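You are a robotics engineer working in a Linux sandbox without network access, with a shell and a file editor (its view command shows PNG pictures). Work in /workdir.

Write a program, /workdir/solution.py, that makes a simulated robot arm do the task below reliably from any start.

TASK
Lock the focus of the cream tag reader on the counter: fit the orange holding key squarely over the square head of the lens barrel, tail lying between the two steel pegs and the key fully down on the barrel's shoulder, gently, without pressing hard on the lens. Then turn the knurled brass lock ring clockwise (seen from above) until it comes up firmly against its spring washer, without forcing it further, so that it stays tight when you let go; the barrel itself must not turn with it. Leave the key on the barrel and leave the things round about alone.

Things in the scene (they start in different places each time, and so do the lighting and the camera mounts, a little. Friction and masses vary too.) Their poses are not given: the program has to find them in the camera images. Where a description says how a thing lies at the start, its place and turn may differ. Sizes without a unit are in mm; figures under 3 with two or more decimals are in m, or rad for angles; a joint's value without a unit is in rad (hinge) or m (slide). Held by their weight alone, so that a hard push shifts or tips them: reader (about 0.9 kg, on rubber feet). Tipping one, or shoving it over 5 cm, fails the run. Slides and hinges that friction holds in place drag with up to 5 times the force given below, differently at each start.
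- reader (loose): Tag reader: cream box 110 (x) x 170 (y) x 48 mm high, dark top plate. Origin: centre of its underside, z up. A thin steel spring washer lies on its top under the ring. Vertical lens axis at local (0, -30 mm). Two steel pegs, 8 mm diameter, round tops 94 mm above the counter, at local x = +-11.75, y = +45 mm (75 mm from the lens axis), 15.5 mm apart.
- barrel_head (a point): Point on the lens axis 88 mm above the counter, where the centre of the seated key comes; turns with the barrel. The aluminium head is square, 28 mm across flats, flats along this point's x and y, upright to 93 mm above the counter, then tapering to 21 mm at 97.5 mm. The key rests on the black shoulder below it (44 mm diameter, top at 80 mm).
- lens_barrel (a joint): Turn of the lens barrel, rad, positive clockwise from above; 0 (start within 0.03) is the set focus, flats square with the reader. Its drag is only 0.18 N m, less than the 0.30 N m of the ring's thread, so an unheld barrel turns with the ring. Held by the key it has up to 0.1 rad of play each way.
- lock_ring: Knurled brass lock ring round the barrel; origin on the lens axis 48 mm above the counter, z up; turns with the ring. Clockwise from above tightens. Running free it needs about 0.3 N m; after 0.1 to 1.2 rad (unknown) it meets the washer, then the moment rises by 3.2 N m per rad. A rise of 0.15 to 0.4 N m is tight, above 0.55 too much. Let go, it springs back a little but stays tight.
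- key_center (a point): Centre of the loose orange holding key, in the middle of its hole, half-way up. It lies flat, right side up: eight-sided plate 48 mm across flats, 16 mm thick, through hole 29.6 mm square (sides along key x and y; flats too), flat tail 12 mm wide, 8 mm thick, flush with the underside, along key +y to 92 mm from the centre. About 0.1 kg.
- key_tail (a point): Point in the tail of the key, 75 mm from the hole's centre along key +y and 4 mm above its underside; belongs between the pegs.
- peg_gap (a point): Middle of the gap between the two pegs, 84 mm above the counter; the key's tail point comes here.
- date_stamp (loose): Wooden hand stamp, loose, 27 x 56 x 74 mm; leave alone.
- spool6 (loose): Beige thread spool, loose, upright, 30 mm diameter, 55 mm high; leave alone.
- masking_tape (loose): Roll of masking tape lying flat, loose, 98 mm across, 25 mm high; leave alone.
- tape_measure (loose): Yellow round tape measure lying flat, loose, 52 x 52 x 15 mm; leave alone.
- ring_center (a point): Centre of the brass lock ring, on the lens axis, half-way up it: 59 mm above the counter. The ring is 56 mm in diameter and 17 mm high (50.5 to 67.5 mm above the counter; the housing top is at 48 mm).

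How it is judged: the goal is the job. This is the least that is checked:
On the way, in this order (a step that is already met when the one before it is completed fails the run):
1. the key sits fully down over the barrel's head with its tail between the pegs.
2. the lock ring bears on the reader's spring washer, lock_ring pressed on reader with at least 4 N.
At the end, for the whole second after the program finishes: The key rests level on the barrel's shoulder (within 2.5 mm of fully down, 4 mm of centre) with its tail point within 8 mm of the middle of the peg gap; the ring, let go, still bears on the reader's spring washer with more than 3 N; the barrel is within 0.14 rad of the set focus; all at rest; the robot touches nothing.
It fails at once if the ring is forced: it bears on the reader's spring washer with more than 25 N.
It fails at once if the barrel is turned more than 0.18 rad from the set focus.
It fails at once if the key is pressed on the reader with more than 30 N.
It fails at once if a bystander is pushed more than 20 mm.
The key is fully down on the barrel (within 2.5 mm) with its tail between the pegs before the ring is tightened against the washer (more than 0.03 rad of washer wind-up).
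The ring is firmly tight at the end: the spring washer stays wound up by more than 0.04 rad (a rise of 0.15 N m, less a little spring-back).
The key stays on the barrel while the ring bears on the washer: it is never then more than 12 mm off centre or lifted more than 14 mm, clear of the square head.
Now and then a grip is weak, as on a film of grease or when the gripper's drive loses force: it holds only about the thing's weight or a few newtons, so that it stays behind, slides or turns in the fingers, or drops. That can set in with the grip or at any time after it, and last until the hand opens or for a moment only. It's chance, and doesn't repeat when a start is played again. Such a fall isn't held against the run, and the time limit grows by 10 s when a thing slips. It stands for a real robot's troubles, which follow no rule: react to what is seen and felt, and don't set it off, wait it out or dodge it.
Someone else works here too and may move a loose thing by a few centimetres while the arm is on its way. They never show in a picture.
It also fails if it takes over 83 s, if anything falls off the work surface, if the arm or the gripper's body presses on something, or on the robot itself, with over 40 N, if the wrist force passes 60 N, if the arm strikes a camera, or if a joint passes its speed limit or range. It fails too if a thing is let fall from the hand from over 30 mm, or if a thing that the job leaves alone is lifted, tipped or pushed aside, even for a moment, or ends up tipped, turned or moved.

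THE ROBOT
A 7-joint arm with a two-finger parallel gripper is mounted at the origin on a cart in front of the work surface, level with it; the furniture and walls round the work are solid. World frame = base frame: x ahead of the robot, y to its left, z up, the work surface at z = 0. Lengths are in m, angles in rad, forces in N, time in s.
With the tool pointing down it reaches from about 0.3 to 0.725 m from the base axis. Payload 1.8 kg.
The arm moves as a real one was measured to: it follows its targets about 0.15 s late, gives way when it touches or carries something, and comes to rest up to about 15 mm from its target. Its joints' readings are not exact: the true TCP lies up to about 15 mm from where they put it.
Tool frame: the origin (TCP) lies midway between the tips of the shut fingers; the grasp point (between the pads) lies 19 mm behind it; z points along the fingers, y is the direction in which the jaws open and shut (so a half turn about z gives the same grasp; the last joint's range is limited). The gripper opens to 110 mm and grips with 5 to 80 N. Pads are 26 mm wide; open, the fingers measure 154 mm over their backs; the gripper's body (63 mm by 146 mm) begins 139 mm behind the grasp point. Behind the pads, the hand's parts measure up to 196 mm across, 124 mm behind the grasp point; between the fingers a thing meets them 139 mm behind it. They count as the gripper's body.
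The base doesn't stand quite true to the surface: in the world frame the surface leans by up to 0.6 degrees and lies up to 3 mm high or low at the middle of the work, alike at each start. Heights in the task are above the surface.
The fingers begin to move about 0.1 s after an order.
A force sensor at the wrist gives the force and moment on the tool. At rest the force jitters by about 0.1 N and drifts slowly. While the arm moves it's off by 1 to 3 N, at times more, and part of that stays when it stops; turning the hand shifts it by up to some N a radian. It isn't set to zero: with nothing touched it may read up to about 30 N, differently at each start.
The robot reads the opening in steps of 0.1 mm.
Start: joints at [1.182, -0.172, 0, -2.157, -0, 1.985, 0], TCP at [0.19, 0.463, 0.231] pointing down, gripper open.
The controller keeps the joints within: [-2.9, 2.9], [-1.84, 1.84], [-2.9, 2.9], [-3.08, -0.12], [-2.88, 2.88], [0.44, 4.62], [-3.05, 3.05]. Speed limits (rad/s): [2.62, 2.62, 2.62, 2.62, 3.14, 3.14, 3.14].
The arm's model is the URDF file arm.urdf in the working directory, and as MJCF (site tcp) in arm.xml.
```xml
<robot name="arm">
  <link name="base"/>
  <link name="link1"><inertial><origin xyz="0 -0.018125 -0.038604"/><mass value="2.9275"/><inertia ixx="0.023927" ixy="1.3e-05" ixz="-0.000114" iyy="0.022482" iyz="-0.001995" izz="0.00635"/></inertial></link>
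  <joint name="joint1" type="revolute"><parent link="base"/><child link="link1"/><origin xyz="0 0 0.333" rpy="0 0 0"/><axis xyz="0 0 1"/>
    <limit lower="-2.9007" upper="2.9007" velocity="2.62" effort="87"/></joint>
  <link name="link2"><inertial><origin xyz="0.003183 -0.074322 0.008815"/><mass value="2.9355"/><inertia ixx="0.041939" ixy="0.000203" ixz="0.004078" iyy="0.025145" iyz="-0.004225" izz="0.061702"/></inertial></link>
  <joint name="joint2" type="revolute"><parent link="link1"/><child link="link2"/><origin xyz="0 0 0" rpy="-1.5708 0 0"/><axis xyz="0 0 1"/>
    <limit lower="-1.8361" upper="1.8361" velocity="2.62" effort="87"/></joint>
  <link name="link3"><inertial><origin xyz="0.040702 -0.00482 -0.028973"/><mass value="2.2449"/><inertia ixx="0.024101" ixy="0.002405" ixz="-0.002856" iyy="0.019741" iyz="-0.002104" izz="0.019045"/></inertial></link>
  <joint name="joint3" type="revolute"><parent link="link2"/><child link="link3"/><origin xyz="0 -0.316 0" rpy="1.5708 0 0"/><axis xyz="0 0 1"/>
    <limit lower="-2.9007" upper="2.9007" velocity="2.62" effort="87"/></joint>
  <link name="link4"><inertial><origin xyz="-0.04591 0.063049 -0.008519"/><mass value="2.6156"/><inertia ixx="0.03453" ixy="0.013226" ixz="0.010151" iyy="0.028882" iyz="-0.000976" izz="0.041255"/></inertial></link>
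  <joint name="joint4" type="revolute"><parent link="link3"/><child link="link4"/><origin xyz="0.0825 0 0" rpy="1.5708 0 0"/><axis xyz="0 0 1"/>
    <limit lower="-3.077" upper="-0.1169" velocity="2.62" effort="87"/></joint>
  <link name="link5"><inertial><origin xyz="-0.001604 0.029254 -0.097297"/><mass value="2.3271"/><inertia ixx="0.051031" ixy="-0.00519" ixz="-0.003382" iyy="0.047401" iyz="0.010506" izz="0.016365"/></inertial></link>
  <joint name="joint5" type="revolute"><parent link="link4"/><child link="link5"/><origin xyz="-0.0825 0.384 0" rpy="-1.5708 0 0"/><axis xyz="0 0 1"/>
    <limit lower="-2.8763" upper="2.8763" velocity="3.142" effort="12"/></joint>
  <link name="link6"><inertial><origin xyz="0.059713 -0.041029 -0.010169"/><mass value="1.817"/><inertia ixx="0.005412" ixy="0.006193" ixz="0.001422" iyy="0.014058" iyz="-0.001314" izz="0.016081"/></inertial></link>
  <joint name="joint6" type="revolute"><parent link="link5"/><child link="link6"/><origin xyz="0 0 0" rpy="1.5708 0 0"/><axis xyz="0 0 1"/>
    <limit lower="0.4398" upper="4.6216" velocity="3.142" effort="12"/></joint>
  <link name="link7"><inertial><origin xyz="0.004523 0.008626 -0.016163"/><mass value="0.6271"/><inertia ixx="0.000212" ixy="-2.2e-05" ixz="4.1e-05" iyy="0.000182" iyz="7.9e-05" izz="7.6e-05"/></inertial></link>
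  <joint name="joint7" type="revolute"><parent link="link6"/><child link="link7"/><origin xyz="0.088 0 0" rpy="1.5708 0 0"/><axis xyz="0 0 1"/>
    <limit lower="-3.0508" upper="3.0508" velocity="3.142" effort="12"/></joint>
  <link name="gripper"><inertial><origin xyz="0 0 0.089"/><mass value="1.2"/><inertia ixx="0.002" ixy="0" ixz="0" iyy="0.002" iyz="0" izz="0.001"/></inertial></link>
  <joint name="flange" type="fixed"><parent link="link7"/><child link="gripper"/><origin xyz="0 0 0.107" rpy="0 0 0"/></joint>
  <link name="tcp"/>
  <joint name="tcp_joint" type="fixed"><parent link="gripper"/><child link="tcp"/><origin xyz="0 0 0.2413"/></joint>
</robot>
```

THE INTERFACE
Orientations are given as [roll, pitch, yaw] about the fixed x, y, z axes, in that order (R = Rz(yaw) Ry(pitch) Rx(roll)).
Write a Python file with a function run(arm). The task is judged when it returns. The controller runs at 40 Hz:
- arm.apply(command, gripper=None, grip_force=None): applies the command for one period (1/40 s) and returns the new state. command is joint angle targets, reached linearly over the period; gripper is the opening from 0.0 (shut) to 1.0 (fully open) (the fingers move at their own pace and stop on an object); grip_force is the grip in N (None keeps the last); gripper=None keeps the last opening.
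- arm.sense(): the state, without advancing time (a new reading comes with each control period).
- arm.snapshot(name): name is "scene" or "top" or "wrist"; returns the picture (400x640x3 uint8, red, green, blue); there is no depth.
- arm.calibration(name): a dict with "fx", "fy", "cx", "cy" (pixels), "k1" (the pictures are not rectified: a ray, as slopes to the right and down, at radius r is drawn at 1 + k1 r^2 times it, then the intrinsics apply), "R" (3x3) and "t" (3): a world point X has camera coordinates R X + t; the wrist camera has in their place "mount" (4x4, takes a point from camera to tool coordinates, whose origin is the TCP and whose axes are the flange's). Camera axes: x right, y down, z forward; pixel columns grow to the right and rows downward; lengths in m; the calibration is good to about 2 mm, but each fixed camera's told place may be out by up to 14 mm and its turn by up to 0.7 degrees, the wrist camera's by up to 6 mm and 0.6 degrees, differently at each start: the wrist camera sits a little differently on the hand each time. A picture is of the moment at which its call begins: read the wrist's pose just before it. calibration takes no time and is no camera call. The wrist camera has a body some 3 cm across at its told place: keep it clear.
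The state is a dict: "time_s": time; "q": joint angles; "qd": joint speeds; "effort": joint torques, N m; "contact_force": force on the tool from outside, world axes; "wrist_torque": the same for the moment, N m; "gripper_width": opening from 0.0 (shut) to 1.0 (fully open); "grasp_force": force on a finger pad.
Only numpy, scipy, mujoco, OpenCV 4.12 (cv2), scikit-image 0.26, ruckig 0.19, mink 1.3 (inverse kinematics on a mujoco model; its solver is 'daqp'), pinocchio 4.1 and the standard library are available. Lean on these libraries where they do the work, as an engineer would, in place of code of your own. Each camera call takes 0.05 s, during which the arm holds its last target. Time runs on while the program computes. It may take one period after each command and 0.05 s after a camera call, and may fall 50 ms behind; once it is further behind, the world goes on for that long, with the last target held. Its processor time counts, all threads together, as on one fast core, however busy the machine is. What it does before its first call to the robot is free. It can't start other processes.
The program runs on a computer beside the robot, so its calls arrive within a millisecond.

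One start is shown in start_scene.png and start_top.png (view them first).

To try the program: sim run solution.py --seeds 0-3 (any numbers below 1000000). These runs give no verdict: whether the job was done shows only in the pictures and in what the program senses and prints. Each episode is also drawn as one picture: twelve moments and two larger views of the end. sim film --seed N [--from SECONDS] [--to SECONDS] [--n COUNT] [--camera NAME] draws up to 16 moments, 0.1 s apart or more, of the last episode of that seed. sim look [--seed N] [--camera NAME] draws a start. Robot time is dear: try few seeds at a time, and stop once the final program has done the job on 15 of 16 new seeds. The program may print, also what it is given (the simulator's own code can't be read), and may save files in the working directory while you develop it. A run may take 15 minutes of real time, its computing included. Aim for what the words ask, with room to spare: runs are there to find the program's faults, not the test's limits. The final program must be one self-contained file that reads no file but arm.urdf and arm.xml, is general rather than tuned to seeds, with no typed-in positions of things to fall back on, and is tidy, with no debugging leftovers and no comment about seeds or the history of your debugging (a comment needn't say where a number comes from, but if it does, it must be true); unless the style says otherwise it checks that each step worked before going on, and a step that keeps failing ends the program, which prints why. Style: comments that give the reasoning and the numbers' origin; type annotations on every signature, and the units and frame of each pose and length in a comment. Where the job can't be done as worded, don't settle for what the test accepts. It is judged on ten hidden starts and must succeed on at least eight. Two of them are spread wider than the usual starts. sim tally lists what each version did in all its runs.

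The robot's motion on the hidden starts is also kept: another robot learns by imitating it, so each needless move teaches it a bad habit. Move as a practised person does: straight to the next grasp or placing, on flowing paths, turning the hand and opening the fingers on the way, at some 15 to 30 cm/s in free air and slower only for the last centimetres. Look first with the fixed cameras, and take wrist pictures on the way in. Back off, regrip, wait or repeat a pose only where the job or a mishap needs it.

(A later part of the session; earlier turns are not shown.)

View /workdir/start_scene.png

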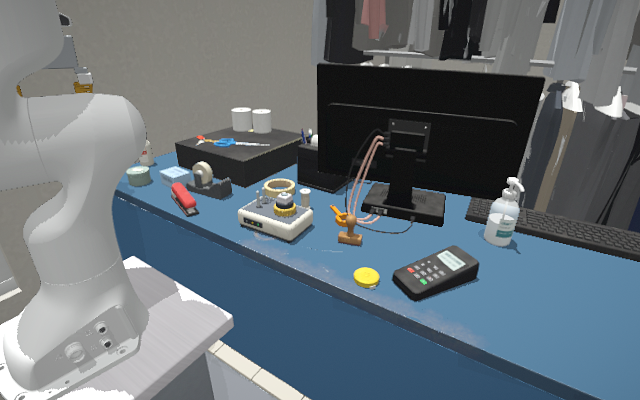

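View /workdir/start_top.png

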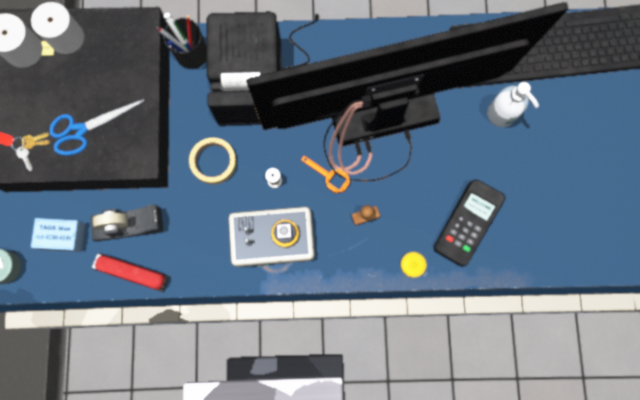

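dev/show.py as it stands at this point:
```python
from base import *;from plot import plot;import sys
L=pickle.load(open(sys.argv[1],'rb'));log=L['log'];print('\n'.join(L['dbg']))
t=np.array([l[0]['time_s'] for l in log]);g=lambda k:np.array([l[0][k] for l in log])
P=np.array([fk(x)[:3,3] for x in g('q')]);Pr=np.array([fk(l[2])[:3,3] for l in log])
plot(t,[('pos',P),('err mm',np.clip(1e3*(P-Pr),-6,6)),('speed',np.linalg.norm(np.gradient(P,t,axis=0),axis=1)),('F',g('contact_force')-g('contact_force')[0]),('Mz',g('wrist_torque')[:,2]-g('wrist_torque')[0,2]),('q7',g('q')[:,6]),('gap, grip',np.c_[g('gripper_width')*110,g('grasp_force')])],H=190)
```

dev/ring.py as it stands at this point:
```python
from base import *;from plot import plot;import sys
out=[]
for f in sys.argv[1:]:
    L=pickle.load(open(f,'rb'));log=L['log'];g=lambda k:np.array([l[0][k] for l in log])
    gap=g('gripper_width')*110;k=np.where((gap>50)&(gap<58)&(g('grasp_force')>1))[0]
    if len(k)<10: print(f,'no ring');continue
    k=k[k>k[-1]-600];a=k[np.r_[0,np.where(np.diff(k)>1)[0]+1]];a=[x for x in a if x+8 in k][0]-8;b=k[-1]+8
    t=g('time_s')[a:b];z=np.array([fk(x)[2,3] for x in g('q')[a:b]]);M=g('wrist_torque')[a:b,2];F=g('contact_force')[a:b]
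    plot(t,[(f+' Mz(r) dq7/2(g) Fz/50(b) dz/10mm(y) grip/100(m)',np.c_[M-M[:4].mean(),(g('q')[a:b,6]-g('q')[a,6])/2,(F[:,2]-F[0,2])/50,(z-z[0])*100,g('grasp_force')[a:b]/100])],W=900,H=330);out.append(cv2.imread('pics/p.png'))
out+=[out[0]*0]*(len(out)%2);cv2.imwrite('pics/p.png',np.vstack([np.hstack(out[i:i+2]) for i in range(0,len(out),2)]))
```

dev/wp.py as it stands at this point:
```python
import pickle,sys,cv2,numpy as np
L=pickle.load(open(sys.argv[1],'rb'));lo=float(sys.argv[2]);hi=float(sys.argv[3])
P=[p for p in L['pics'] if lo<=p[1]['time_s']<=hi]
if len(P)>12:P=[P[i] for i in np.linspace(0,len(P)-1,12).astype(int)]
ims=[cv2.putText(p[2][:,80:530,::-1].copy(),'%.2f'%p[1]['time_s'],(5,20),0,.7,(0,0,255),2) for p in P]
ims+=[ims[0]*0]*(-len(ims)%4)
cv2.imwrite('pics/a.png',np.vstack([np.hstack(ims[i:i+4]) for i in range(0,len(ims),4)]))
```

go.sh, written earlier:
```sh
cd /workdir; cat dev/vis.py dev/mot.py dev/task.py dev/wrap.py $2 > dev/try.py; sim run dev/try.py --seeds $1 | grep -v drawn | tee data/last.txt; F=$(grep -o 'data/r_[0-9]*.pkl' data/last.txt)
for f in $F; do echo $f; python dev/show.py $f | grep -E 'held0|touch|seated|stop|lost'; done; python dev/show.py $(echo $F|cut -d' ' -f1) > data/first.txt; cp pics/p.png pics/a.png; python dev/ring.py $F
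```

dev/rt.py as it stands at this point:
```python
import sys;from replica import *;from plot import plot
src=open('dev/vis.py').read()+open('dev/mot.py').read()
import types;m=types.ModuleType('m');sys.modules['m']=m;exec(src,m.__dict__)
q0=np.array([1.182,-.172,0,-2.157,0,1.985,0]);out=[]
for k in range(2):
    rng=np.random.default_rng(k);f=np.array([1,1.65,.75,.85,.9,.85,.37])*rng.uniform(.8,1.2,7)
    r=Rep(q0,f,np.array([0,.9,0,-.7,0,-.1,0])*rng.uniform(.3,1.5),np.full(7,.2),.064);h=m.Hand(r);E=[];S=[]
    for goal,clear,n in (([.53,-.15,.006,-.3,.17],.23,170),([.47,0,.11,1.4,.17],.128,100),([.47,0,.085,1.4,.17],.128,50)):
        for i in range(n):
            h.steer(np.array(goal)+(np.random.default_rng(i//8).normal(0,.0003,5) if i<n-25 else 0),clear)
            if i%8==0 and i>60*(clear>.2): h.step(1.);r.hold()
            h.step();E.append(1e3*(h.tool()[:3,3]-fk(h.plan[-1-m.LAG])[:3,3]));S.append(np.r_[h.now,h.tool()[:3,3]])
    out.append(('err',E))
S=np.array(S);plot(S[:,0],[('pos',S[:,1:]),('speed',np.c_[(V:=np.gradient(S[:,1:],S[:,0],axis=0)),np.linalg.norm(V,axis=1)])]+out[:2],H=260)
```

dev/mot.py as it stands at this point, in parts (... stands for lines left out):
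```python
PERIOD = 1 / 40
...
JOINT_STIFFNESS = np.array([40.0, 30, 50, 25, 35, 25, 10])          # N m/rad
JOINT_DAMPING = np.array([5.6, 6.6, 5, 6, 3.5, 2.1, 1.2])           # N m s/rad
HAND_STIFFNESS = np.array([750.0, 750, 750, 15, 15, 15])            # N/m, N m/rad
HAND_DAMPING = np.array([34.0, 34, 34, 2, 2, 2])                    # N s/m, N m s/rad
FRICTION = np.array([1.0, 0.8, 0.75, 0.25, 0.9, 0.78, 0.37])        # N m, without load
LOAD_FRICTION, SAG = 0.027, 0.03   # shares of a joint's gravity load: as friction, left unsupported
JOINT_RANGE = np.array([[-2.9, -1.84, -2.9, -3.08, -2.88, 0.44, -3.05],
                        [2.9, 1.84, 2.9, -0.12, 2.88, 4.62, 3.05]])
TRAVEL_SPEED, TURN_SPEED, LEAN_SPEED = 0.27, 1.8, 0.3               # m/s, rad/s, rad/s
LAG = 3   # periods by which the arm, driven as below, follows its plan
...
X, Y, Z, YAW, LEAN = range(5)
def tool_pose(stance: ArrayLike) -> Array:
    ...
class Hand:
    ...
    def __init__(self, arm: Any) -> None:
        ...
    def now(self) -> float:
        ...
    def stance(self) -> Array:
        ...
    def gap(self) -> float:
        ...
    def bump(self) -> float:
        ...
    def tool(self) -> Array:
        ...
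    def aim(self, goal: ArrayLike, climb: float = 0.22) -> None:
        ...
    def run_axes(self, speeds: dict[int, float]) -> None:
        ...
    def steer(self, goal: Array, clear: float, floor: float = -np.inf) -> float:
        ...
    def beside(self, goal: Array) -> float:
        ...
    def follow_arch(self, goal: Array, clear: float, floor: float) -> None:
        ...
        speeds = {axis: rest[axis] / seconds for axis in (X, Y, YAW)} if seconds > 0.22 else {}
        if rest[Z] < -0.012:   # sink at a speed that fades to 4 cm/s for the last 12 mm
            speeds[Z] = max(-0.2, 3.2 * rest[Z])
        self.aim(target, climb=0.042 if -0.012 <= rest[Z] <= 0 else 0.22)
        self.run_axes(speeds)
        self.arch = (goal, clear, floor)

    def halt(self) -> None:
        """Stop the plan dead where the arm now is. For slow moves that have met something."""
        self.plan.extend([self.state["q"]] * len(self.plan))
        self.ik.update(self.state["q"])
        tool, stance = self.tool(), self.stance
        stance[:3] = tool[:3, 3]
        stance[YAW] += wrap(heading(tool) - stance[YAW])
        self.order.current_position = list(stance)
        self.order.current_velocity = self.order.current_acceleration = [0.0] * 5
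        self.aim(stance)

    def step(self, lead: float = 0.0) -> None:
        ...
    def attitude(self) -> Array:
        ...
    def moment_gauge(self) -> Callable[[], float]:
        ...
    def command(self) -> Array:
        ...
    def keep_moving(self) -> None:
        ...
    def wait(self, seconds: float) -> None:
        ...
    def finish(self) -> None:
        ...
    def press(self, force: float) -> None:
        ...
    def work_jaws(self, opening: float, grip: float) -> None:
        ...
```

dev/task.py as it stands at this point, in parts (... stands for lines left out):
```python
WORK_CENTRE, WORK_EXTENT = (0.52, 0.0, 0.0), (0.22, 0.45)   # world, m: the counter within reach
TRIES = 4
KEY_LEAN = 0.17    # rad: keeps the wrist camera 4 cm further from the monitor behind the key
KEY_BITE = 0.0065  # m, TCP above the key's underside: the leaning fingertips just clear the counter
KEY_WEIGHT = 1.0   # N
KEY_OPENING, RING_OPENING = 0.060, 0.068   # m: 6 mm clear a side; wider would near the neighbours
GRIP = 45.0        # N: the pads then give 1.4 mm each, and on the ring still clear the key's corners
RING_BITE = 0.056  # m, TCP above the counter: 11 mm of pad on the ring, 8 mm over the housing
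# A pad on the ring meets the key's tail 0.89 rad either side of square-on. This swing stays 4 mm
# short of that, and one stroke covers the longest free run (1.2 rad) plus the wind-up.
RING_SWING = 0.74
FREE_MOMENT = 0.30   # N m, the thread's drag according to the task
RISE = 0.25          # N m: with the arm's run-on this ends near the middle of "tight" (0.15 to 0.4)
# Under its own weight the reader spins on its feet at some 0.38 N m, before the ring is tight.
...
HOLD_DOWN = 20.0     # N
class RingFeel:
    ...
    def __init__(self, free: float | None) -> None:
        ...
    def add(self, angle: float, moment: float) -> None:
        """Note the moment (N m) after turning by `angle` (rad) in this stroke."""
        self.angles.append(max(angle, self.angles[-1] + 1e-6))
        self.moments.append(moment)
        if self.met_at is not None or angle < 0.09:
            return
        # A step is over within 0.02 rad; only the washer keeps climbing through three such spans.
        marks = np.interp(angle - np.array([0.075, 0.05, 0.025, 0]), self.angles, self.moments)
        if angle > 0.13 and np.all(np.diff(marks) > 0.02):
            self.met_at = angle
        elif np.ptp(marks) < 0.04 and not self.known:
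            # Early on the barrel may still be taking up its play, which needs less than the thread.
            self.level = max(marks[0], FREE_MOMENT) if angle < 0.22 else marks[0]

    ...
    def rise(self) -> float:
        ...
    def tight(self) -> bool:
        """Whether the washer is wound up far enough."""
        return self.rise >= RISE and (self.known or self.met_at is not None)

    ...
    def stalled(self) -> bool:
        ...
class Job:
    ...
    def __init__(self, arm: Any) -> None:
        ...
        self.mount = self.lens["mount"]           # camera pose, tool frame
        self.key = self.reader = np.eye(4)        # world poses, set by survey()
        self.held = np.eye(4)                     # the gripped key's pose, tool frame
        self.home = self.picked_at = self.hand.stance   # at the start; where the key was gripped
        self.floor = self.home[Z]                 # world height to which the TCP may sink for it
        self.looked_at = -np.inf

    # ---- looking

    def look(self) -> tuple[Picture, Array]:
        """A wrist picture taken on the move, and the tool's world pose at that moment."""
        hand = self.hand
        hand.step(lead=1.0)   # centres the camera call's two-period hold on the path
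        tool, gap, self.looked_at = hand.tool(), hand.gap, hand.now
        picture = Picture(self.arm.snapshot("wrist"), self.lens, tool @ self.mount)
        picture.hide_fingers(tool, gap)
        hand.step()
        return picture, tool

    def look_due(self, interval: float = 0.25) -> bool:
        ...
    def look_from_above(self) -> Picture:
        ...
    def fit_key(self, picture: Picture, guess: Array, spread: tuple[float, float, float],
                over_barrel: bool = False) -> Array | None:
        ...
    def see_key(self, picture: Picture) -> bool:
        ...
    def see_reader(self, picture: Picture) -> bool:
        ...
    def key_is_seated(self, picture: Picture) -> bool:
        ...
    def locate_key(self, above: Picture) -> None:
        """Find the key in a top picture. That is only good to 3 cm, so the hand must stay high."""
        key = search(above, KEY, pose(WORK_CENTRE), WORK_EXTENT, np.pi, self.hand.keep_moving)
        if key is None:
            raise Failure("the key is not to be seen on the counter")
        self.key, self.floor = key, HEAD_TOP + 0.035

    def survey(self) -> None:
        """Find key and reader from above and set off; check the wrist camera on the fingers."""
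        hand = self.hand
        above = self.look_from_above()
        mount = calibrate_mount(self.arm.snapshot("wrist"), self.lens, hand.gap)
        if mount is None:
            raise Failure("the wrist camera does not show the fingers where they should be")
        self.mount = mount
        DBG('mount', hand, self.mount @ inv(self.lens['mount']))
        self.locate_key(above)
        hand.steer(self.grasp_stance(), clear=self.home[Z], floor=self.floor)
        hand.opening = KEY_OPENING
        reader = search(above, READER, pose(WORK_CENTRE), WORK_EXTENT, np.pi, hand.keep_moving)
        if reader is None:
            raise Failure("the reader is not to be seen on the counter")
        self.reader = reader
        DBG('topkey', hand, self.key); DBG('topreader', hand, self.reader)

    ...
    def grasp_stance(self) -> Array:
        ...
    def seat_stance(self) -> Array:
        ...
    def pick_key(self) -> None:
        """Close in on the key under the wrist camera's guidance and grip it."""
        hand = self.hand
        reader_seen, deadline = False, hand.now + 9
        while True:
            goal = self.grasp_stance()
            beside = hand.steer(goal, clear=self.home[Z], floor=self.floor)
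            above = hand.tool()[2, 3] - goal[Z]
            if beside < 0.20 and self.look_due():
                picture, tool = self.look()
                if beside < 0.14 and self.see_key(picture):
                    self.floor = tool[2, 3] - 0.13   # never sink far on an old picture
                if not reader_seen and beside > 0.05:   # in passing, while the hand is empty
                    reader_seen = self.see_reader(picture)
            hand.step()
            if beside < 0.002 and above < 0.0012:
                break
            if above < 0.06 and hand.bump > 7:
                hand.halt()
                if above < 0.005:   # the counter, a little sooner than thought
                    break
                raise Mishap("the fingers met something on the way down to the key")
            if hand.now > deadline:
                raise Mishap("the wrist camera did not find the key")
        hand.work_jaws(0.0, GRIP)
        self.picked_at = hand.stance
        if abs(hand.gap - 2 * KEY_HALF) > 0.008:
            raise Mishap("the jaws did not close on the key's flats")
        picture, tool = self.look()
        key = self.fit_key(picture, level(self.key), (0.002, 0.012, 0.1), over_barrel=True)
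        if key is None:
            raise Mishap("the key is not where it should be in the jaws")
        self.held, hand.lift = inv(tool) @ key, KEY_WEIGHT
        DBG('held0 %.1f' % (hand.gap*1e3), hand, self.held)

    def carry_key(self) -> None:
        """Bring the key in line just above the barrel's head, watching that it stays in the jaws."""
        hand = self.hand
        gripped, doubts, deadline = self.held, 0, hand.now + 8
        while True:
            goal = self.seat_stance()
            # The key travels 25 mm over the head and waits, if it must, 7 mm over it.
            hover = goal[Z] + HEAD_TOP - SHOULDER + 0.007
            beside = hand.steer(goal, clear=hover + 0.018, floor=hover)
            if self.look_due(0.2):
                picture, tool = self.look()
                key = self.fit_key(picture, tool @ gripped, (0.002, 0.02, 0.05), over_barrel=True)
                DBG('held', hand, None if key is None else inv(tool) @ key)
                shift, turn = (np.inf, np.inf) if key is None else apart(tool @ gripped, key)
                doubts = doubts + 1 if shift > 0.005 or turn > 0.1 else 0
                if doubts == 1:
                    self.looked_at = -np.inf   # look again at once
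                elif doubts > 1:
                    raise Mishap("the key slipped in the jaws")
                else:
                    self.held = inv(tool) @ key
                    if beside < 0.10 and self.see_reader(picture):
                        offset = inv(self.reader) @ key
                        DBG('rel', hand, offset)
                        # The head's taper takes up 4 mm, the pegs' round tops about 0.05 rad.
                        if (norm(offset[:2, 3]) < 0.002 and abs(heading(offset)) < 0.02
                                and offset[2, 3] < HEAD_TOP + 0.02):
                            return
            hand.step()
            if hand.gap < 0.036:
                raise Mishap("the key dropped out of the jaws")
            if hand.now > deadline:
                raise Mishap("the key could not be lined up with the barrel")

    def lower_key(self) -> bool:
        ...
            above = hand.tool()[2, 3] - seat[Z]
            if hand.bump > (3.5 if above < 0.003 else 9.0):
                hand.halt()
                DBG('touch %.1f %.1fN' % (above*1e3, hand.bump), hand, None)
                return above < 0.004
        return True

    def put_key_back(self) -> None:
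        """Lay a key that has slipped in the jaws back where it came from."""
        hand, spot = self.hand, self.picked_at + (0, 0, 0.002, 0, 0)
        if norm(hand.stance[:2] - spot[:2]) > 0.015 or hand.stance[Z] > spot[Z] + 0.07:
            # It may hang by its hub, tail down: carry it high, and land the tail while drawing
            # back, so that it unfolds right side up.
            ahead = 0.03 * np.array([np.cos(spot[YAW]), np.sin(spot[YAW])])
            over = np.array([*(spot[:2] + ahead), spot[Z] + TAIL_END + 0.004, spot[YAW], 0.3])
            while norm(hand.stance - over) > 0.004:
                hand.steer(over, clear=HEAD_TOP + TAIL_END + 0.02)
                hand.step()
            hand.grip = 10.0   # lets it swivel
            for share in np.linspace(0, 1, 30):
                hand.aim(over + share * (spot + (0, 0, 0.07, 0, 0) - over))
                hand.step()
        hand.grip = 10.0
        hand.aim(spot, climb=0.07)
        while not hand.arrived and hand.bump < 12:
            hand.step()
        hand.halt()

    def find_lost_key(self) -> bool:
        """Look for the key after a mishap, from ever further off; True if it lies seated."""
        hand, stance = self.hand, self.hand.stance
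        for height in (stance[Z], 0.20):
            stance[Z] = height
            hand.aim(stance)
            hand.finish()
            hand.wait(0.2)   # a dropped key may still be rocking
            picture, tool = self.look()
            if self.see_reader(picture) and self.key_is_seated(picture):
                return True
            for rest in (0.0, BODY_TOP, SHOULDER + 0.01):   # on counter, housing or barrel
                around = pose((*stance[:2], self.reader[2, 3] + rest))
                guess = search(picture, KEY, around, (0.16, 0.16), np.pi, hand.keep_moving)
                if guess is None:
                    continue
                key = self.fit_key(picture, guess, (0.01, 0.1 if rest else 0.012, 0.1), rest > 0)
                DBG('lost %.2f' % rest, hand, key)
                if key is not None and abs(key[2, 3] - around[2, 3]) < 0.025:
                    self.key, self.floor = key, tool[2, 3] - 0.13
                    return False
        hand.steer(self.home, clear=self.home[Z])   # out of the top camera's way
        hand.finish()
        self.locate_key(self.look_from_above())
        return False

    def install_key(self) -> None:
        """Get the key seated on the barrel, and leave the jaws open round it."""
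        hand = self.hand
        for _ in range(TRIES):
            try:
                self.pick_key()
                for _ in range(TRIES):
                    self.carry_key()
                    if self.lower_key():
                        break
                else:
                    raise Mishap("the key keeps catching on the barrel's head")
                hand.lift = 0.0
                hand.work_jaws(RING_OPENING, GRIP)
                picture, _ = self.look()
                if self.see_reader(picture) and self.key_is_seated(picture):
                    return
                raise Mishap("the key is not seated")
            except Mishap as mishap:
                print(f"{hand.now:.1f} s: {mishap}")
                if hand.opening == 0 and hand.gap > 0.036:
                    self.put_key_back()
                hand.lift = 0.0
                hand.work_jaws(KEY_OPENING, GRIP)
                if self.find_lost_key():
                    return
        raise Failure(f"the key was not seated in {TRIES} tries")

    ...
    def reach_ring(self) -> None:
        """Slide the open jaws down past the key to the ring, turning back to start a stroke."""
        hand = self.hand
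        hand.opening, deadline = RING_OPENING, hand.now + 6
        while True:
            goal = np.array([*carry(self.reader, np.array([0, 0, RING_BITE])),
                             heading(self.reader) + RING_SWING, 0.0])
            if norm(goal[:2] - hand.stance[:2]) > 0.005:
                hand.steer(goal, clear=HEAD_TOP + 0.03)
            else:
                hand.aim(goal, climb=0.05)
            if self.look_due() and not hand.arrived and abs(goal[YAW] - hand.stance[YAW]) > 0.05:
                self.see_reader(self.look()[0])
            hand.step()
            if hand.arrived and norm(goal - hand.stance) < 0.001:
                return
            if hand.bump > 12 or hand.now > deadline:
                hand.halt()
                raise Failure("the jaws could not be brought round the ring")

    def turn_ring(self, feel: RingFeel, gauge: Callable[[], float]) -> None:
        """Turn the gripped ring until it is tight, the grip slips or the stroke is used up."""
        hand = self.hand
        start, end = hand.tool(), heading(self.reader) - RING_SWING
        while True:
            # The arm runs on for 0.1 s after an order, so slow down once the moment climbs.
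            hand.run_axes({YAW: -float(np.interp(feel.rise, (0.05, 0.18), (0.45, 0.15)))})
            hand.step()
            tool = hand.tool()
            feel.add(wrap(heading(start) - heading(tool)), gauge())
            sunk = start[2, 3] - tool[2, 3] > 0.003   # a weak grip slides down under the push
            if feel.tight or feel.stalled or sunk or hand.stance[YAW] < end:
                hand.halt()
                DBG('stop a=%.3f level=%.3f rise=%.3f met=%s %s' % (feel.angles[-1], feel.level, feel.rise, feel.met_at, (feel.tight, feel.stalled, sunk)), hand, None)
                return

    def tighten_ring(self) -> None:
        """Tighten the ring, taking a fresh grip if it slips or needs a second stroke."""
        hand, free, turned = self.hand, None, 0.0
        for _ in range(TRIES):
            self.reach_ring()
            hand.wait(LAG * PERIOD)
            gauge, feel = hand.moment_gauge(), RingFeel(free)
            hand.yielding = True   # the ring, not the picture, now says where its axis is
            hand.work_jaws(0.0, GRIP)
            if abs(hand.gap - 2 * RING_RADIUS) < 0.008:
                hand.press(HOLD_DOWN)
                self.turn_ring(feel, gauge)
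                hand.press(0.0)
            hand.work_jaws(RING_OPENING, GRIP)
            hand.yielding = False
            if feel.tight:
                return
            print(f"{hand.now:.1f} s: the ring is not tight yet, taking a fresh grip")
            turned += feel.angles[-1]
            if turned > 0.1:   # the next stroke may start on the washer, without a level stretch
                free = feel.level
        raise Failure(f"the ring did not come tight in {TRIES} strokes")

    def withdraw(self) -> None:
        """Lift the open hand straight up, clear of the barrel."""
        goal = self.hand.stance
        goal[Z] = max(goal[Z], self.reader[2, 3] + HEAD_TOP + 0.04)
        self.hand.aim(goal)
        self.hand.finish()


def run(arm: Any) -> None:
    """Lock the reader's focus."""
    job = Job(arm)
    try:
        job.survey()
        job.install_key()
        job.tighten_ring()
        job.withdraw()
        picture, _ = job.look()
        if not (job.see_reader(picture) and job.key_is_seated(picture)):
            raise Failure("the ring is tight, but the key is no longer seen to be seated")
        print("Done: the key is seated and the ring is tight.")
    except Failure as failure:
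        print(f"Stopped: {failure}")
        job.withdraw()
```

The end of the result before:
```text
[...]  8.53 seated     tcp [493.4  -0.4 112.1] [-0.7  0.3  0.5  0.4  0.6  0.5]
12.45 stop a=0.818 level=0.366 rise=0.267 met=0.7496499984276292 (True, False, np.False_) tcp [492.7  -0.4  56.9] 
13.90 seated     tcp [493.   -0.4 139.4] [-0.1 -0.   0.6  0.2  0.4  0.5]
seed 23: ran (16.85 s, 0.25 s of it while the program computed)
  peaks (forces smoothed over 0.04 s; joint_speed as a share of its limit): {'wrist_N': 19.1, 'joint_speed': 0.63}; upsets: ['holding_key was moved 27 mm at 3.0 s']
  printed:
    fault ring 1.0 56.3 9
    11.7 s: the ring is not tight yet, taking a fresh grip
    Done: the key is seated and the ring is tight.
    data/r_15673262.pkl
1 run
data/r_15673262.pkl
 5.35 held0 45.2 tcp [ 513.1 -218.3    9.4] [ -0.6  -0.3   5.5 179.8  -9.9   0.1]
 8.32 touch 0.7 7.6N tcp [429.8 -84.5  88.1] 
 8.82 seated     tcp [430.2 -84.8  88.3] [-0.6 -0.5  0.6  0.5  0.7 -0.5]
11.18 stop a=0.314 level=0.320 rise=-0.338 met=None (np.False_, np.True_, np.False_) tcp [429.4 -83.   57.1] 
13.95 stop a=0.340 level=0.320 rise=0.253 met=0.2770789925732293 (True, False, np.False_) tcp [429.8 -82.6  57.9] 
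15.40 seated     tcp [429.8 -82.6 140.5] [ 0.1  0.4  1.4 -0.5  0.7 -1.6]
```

```bash
cd /workdir; python dev/show.py data/r_12436300.pkl >/dev/null; python dev/ring.py data/r_12436300.pkl data/r_15673262.pkl; cp pics/p.png pics/b.png; python dev/show.py data/r_13999924.pkl | tail -32; python - <<'E'
import pickle,numpy as np
for f in ('12436300','15673262','13193867'):
    t=np.array([l[0]['time_s'] for l in pickle.load(open(f'data/r_{f}.pkl','rb'))['log']]);d=np.diff(t);k=np.where((d>.026)&(abs(d-.075)>.002))[0];print(list(zip(t[k].round(2).tolist(),d[k].round(3).tolist())))
E
python dev/wp.py data/r_13193867.pkl 5.7 10.5
```

View /workdir/pics/p.png

View /workdir/pics/b.png

```text
 0.00 mount      tcp [189.2 461.8 230.3] [ 0.1  0.3  5.8 -0.2  0.2  0.1]
 1.32 topkey     tcp [225.3 380.4 231.8] [ 397.  -183.     0.     0.     0.    21.7]
 1.32 topreader  tcp [225.3 380.4 231.8] [421.    3.    0.    0.    0.   90.4]
 2.90 reader     tcp [349.2 -26.7 194.2] [432.6   1.1   2.9  -0.1   0.8  89.2]
 3.17 key        tcp [371.5 -97.6 172.1] [ 380.1 -167.1    3.4   -0.2   -0.    20.3]
 3.40 key        tcp [ 384.  -144.7  153.1] [ 379.8 -166.1    3.3   -0.1   -0.    20.2]
 3.67 key        tcp [ 379.5 -167.8  115.7] [ 380.  -165.4    2.6   -0.5   -0.1   20.3]
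 3.95 key        tcp [ 380.  -165.7   61.4] [ 380.8 -163.4    2.6   -0.4    0.4   20.5]
 4.22 key        tcp [ 380.8 -163.6   26.2] [ 381.3 -162.1    2.5   -0.4    0.4   20.6]
 4.50 key        tcp [ 381.9 -161.9   15.5] [ 381.4 -161.6    2.4   -0.5    0.4   20.7]
 5.00 held0 45.2 tcp [ 381.3 -161.7    8.5] [  -0.6   -0.3    5.6 -180.    -9.7    0.1]
 5.22 held       tcp [ 381.2 -161.1   12.2] [  -0.6   -0.3    5.1 -179.9  -10.5    0.1]
 5.47 held       tcp [ 381.3 -161.5   55.6] 
 5.60 held       tcp [ 380.9 -162.2   84.5] 
 8.93 reader     tcp [ 381.1 -161.5   10.3] 
 9.18 lost 0.00  tcp [ 381.1 -161.5   10.3] [ 381.1 -161.6    3.1   -0.1   -0.4   21. ]
 9.28 key        tcp [ 381.1 -161.5   10.3] [ 381.1 -161.6    3.1   -0.1   -0.4   21. ]
10.20 reader     tcp [ 381.4 -161.6   10.2] 
10.43 lost 0.00  tcp [ 381.3 -161.6   10.2] [ 381.1 -161.5    2.8   -0.1   -0.4   21.1]
10.53 key        tcp [ 381.4 -161.7   10.2] [ 381.1 -161.5    2.8   -0.1   -0.4   21.1]
11.45 reader     tcp [ 381.4 -161.7   10. ] 
11.75 lost 0.00  tcp [ 381.4 -161.7   10. ] [ 381.1 -161.6    2.6   -0.1   -0.2   21.1]
11.85 key        tcp [ 381.4 -161.7   10. ] [ 381.1 -161.6    2.6   -0.1   -0.2   21.1]
12.78 reader     tcp [ 381.9 -162.4    9.9] 
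13.00 lost 0.00  tcp [ 382.  -162.4    9.9] [ 381.6 -162.3    2.4   -0.1   -0.1   21.2]
[]
[]
[]
```

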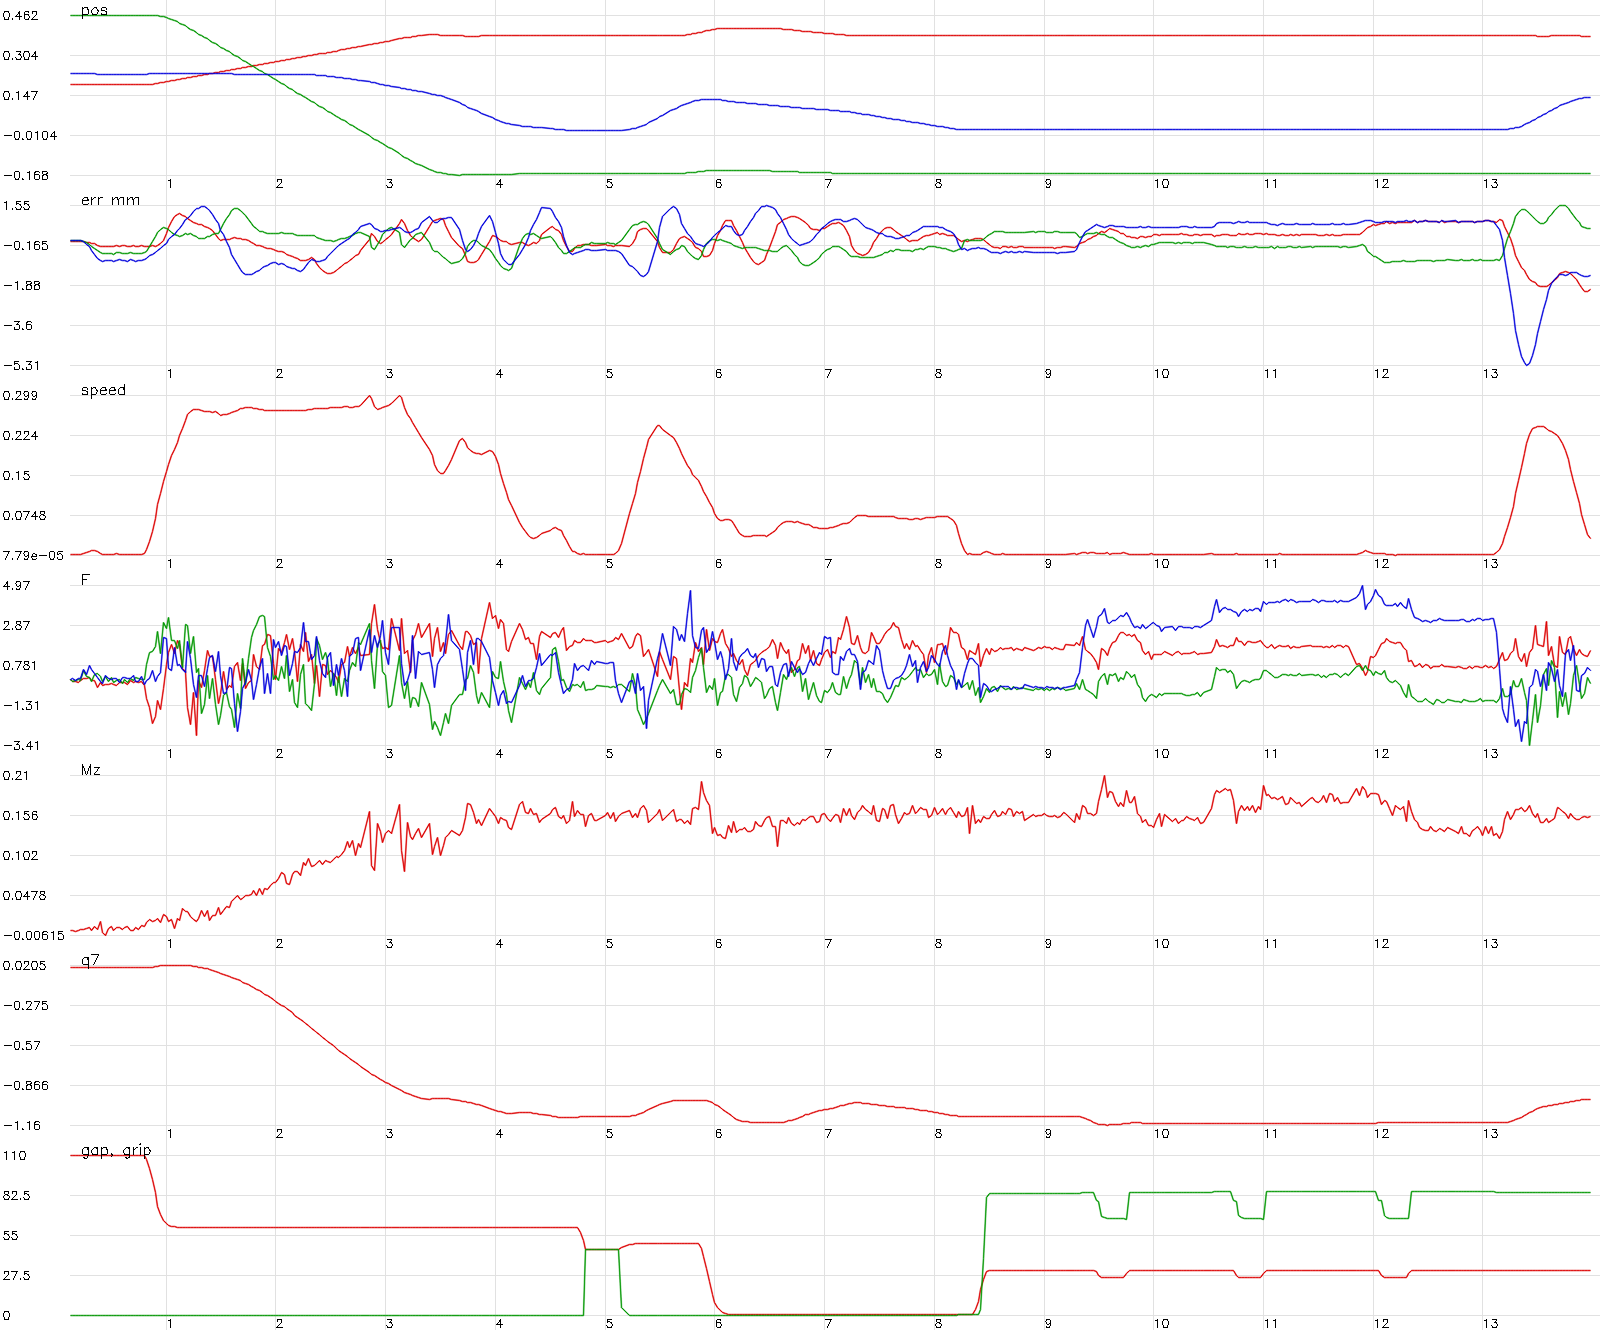

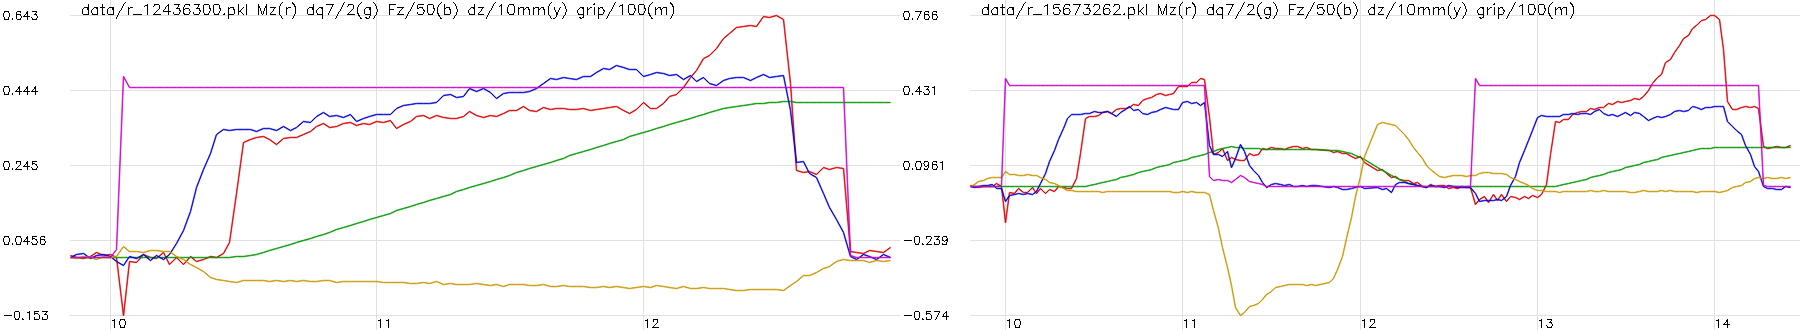

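```bash
cd /workdir; python - <<'E'
s=open('dev/mot.py').read()
s=s.replace('''    def halt(self)''','''    def brake(self) -> None:
        """Come smoothly to rest."""
        self.aim(self.stance)
        self.run_axes(dict.fromkeys(range(5), 0.0))
        self.finish()
        self.aim(self.stance)

    def halt(self)''')
open('dev/mot.py','w').write(s)
s=open('dev/task.py').read()
a=s.index("    def put_key_back");b=s.index("    def find_lost_key")
s=s[:a]+'''    def put_key_back(self) -> None:
        """Lay a key that has slipped in the jaws back where it came from, unless it drops first."""
        hand, spot = self.hand, self.picked_at + (0, 0, 0.002, 0, 0)
        if norm(hand.stance[:2] - spot[:2]) > 0.015 or hand.stance[Z] > spot[Z] + 0.07:
            # It may hang by its hub, tail down: carry it high, and land the tail while drawing
            # back, so that it unfolds right side up. More lean keeps the camera off the monitor.
            ahead = 0.03 * np.array([np.cos(spot[YAW]), np.sin(spot[YAW])])
            over = np.array([*(spot[:2] + ahead), spot[Z] + TAIL_END + 0.004, spot[YAW], 0.3])
            high = HEAD_TOP + TAIL_END + 0.01
            if hand.beside(over) > 0.05:
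                hand.aim((*hand.stance[:2], high, *hand.stance[YAW:]))
                while self.holding and hand.stance[Z] < high - 0.04:
                    hand.step()
                hand.steer(over, clear=high, floor=high)
                while self.holding and hand.beside(over) > 0.02:
                    hand.step()
            hand.steer(over, clear=high)
            while self.holding and norm(hand.stance - over) > 0.004:
                hand.step()
            hand.grip = SWIVEL_GRIP
            for share in np.linspace(0, 1, 30):
                if self.holding:
                    hand.aim(over + share * (spot + (0, 0, 0.07, 0, 0) - over))
                    hand.step()
        hand.grip = SWIVEL_GRIP
        hand.aim(spot, climb=0.07)
        while self.holding and not hand.arrived and hand.bump < 12:
            hand.step()
        hand.brake()

    def let_go(self) -> None:
        """After a mishap: stop, put down what is held, and open the jaws."""
        hand = self.hand
        hand.brake()
        if self.holding:
            self.put_key_back()
        if hand.opening == 0 and not self.holding:   # shut jaws may be down in the key's hole
            self.rise(self.picked_at[Z] + 0.04)
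        hand.lift = 0.0
        hand.work_jaws(KEY_OPENING, GRIP)

'''+s[b:]
s=s.replace('''                if hand.opening == 0 and hand.gap > 0.036:
                    self.put_key_back()
                hand.lift = 0.0
                hand.work_jaws(KEY_OPENING, GRIP)
''','''                self.let_go()
''')
s=s.replace("            if hand.gap < 0.036:\n","            if not self.holding:\n")
s=s.replace('''    # ---- looking
''','''    @property
    def holding(self) -> bool:
        """Whether the jaws are shut on something as wide as the key."""
        return self.hand.opening == 0 and self.hand.gap > 0.036

    def rise(self, height: float) -> None:
        """Lift the TCP straight up to at least this world height (m)."""
        goal = self.hand.stance
        goal[Z] = max(goal[Z], height)
        self.hand.aim(goal)
        self.hand.finish()

    # ---- looking
''')
a=s.index("    def withdraw");b=s.index("def run(")
s=s[:a].rstrip()+"\n\n\n"+s[b:]
s=s.replace("job.withdraw()","job.rise(CLEAR_HEIGHT)").replace("HEAD_TOP + 0.035","CLEAR_HEIGHT").replace("clear=HEAD_TOP + 0.03)","clear=CLEAR_HEIGHT)")
s=s.replace("TRIES = 4\n","TRIES = 4\nCLEAR_HEIGHT = HEAD_TOP + 0.04   # m, world: the TCP is clear of everything that stands about\n")
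s=s.replace("RING_BITE =","SWIVEL_GRIP = 10.0   # N: loose enough for the counter to turn a crooked key level\nRING_BITE =",1)
s=s.replace('''        hand, stance = self.hand, self.hand.stance
        for height in (stance[Z], 0.20):
            stance[Z] = height
            hand.aim(stance)
            hand.finish()
            hand.wait(0.2)   # a dropped key may still be rocking
''','''        hand = self.hand
        for height in (0.0, 0.20):
            self.rise(height)
''').replace("pose((*stance[:2], self.reader[2, 3] + rest))","pose((*tool[:2, 3], self.reader[2, 3] + rest))")
s=s.replace('''                raise Mishap("the fingers met something''','''                self.rise(goal[Z] + 0.06)
                raise Mishap("the fingers met something''')
s=s.replace('''            raise Mishap("the jaws did not close on the key's flats")''','''            hand.work_jaws(KEY_OPENING, GRIP)
            self.rise(goal[Z] + 0.06)
            raise Mishap("the jaws did not close on the key's flats")''')
s=s.replace("elif np.ptp(marks) < 0.04 and not self.known:","elif np.ptp(marks) < 0.04:")
s=s.replace('''        return self.rise >= RISE and (self.known or self.met_at is not None)''','''        if self.known or self.met_at is not None:
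            return self.rise >= RISE
        return self.rise >= RISE + 0.1 and self.angles[-1] > 0.13   # never force it, climb or not''')
s=s.replace('''        """Turn the gripped ring until it is tight, the grip slips or the stroke is used up."""
        hand = self.hand
        start, end = hand.tool(), heading(self.reader) - RING_SWING
''','''        """Turn the gripped ring until it is tight, the grip slips or the stroke is used up."""
        hand = self.hand
        start, end = hand.tool(), heading(self.reader) - RING_SWING
        hand.press(HOLD_DOWN)
''').replace('''                hand.press(HOLD_DOWN)
                self.turn_ring(feel, gauge)
                hand.press(0.0)
''','''                self.turn_ring(feel, gauge)
''').replace('''(feel.tight, feel.stalled, sunk)), hand, None)
''','''(feel.tight, feel.stalled, sunk)), hand, None)
                hand.press(0.0)
''')
s=s.replace('''        mount = calibrate_mount(self.arm.snapshot("wrist"), self.lens, hand.gap)
        if mount is None:
            raise Failure("the wrist camera does not show the fingers where they should be")
        self.mount = mount
        DBG('mount', hand, self.mount @ inv(self.lens['mount']))
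        self.locate_key(above)
''','''        mount = calibrate_mount(self.arm.snapshot("wrist"), self.lens, hand.gap)
        if mount is None:
            raise Failure("the wrist camera does not show the fingers where they should be")
        self.mount = mount
        DBG('mount', hand, self.mount @ inv(self.lens['mount']))
        self.locate_key(above)
''')
open('dev/task.py','w').write(s)
E
printf 'key 0.2 49 0.7\nkey 1.3 47.6 0.3\nkey 1.75 50 0.4\nring 1.35 55.6 9\n' > data/fault.txt
for s in 20 24 25 7; do bash dev/go.sh $s dev/fault.py 2>&1 | grep -v -E 'Trace|File|out\+|~~|Index'; cp $(ls -t pics/film_*_$s.png|head -1) pics/f$s.png; done
```

```text
seed 20: ran (18.12 s)
  peaks (forces smoothed over 0.04 s; joint_speed as a share of its limit): {'wrist_N': 23.95, 'joint_speed': 0.51}; upsets: ['holding_key was moved 26 mm at 2.6 s']
  printed:
    fault key 0.2 49 0.7
    5.4 s: the key slipped in the jaws
    Done: the key is seated and the ring is tight.
    data/r_13999924.pkl
1 run
data/r_13999924.pkl
 4.83 held0 45.2 tcp [ 381.  -161.8    8.3] [  -0.4   -0.4    5.4 -180.   -10.1    0.1]
 6.45 seated     tcp [ 381.3 -161.4  130.3] 
 6.70 lost 0.00  tcp [ 381.3 -161.4  130.3] [ 379.6 -164.5    3.    -0.4   -0.    20.2]
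 8.32 held0 45.2 tcp [ 380.5 -160.     8.5] [ -0.9  -0.3   5.8 179.9  -9.7   0.1]
11.30 touch 0.2 7.4N tcp [432.    6.   87.3] 
11.80 seated     tcp [432.3   6.   87.7] [-0.6 -0.6  0.6  0.4  0.4 -0.2]
15.40 stop a=0.816 level=0.346 rise=0.254 met=0.748487191387595 (np.True_, False, np.False_) tcp [431.4   7.2  57.4] 
16.82 seated     tcp [431.5   7.1 137.4] [ 0.5  0.5  1.2  0.6  0.6 -1.7]
seed 24: ran (24.37 s, 0.17 s of it while the program computed)
  peaks (forces smoothed over 0.04 s; joint_speed as a share of its limit): {'wrist_N': 20.53, 'joint_speed': 0.63}; upsets: ['holding_key was moved 35 mm at 3.4 s']
  printed:
    fault key 1.3 47.6 0.3
    7.6 s: the key slipped in the jaws
    Done: the key is seated and the ring is tight.
    data/r_09318914.pkl
1 run
data/r_09318914.pkl
 5.75 held0 45.0 tcp [ 487.7 -353.7   10.1] [  -0.9   -0.3    5.6 -179.7  -10.3   -0. ]
13.32 lost 0.00  tcp [ 487.7 -354.1   11.6] [ 488.7 -354.8    3.5   -0.4   -0.5  -31.4]
13.95 held0 45.2 tcp [ 488.9 -355.     9.8] [  -1.2   -0.3    4.9 -179.8  -10.3    0.1]
17.38 touch 1.3 4.7N tcp [474.5 -88.7  87.9] 
17.88 seated     tcp [475.1 -88.7  88.2] [-0.5 -0.5  0.4  0.7  0.6 -0.3]
21.48 stop a=0.828 level=0.323 rise=0.255 met=0.7715196553485231 (np.True_, False, np.False_) tcp [474.8 -87.8  57.2] 
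22.90 seated     tcp [474.9 -87.9 137.4] [ 0.3  0.4  1.   0.7  0.8 -1.6]
seed 25: ran (27.69 s, 0.19 s of it while the program computed)
  peaks (forces smoothed over 0.04 s; joint_speed as a share of its limit): {'wrist_N': 24.69, 'joint_speed': 0.64}
  printed:
    fault key 1.75 50 0.4
    7.5 s: the key slipped in the jaws
    Done: the key is seated and the ring is tight.
    data/r_14843826.pkl
1 run
data/r_14843826.pkl
 5.38 held0 45.2 tcp [ 428.  -290.1    8.2] [ -0.5  -0.5   5.1 179.9  -9.7   0.4]
 8.35 seated     tcp [470.2  45.3 121.7] 
 9.82 seated     tcp [469.7  45.1 199.8] 
17.40 held0 45.2 tcp [503.6 -74.9   9.4] [  -0.9   -0.4    5.4 -180.   -10.2    0.2]
20.35 touch 1.3 6.2N tcp [468.9  51.2  88.3] 
20.85 seated     tcp [469.1  51.4  88.5] [-0.3 -0.5  0.6  0.2  0.5  0.1]
24.77 stop a=0.970 level=0.337 rise=0.256 met=0.905721128086042 (np.True_, False, np.False_) tcp [468.   51.9  57.9] 
26.20 seated     tcp [468.1  51.9 137.4] [ 0.4  0.1  1.2  0.4  0.4 -0.9]
seed 7: ran (16.57 s, 0.12 s of it while the program computed)
  peaks (forces smoothed over 0.04 s; joint_speed as a share of its limit): {'wrist_N': 19.72, 'joint_speed': 0.55}
  printed:
    fault ring 1.35 55.6 9
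    11.8 s: the ring is not tight yet, taking a fresh grip
    Done: the key is seated and the ring is tight.
    data/r_13734089.pkl
1 run
data/r_13734089.pkl
 5.15 held0 45.2 tcp [ 475.2 -215.4    8.9] [  -0.8   -0.4    6.  -179.9  -10.2    0.2]
 8.07 touch -0.3 7.4N tcp [426.3 -86.4  88.1] 
 8.57 seated     tcp [426.6 -86.5  88.4] [-0.6 -0.6  0.2  0.4  0.9 -0.1]
11.28 stop a=0.470 level=0.322 rise=-0.314 met=None (np.False_, np.True_, np.False_) tcp [425.5 -84.9  57. ] 
13.72 stop a=0.097 level=0.322 rise=0.250 met=None (np.True_, False, np.False_) tcp [426.  -84.8  58. ] 
15.15 seated     tcp [426.  -84.7 137.4] [ 0.5  0.6 -0.1 -0.5  0.5 -1.7]
```

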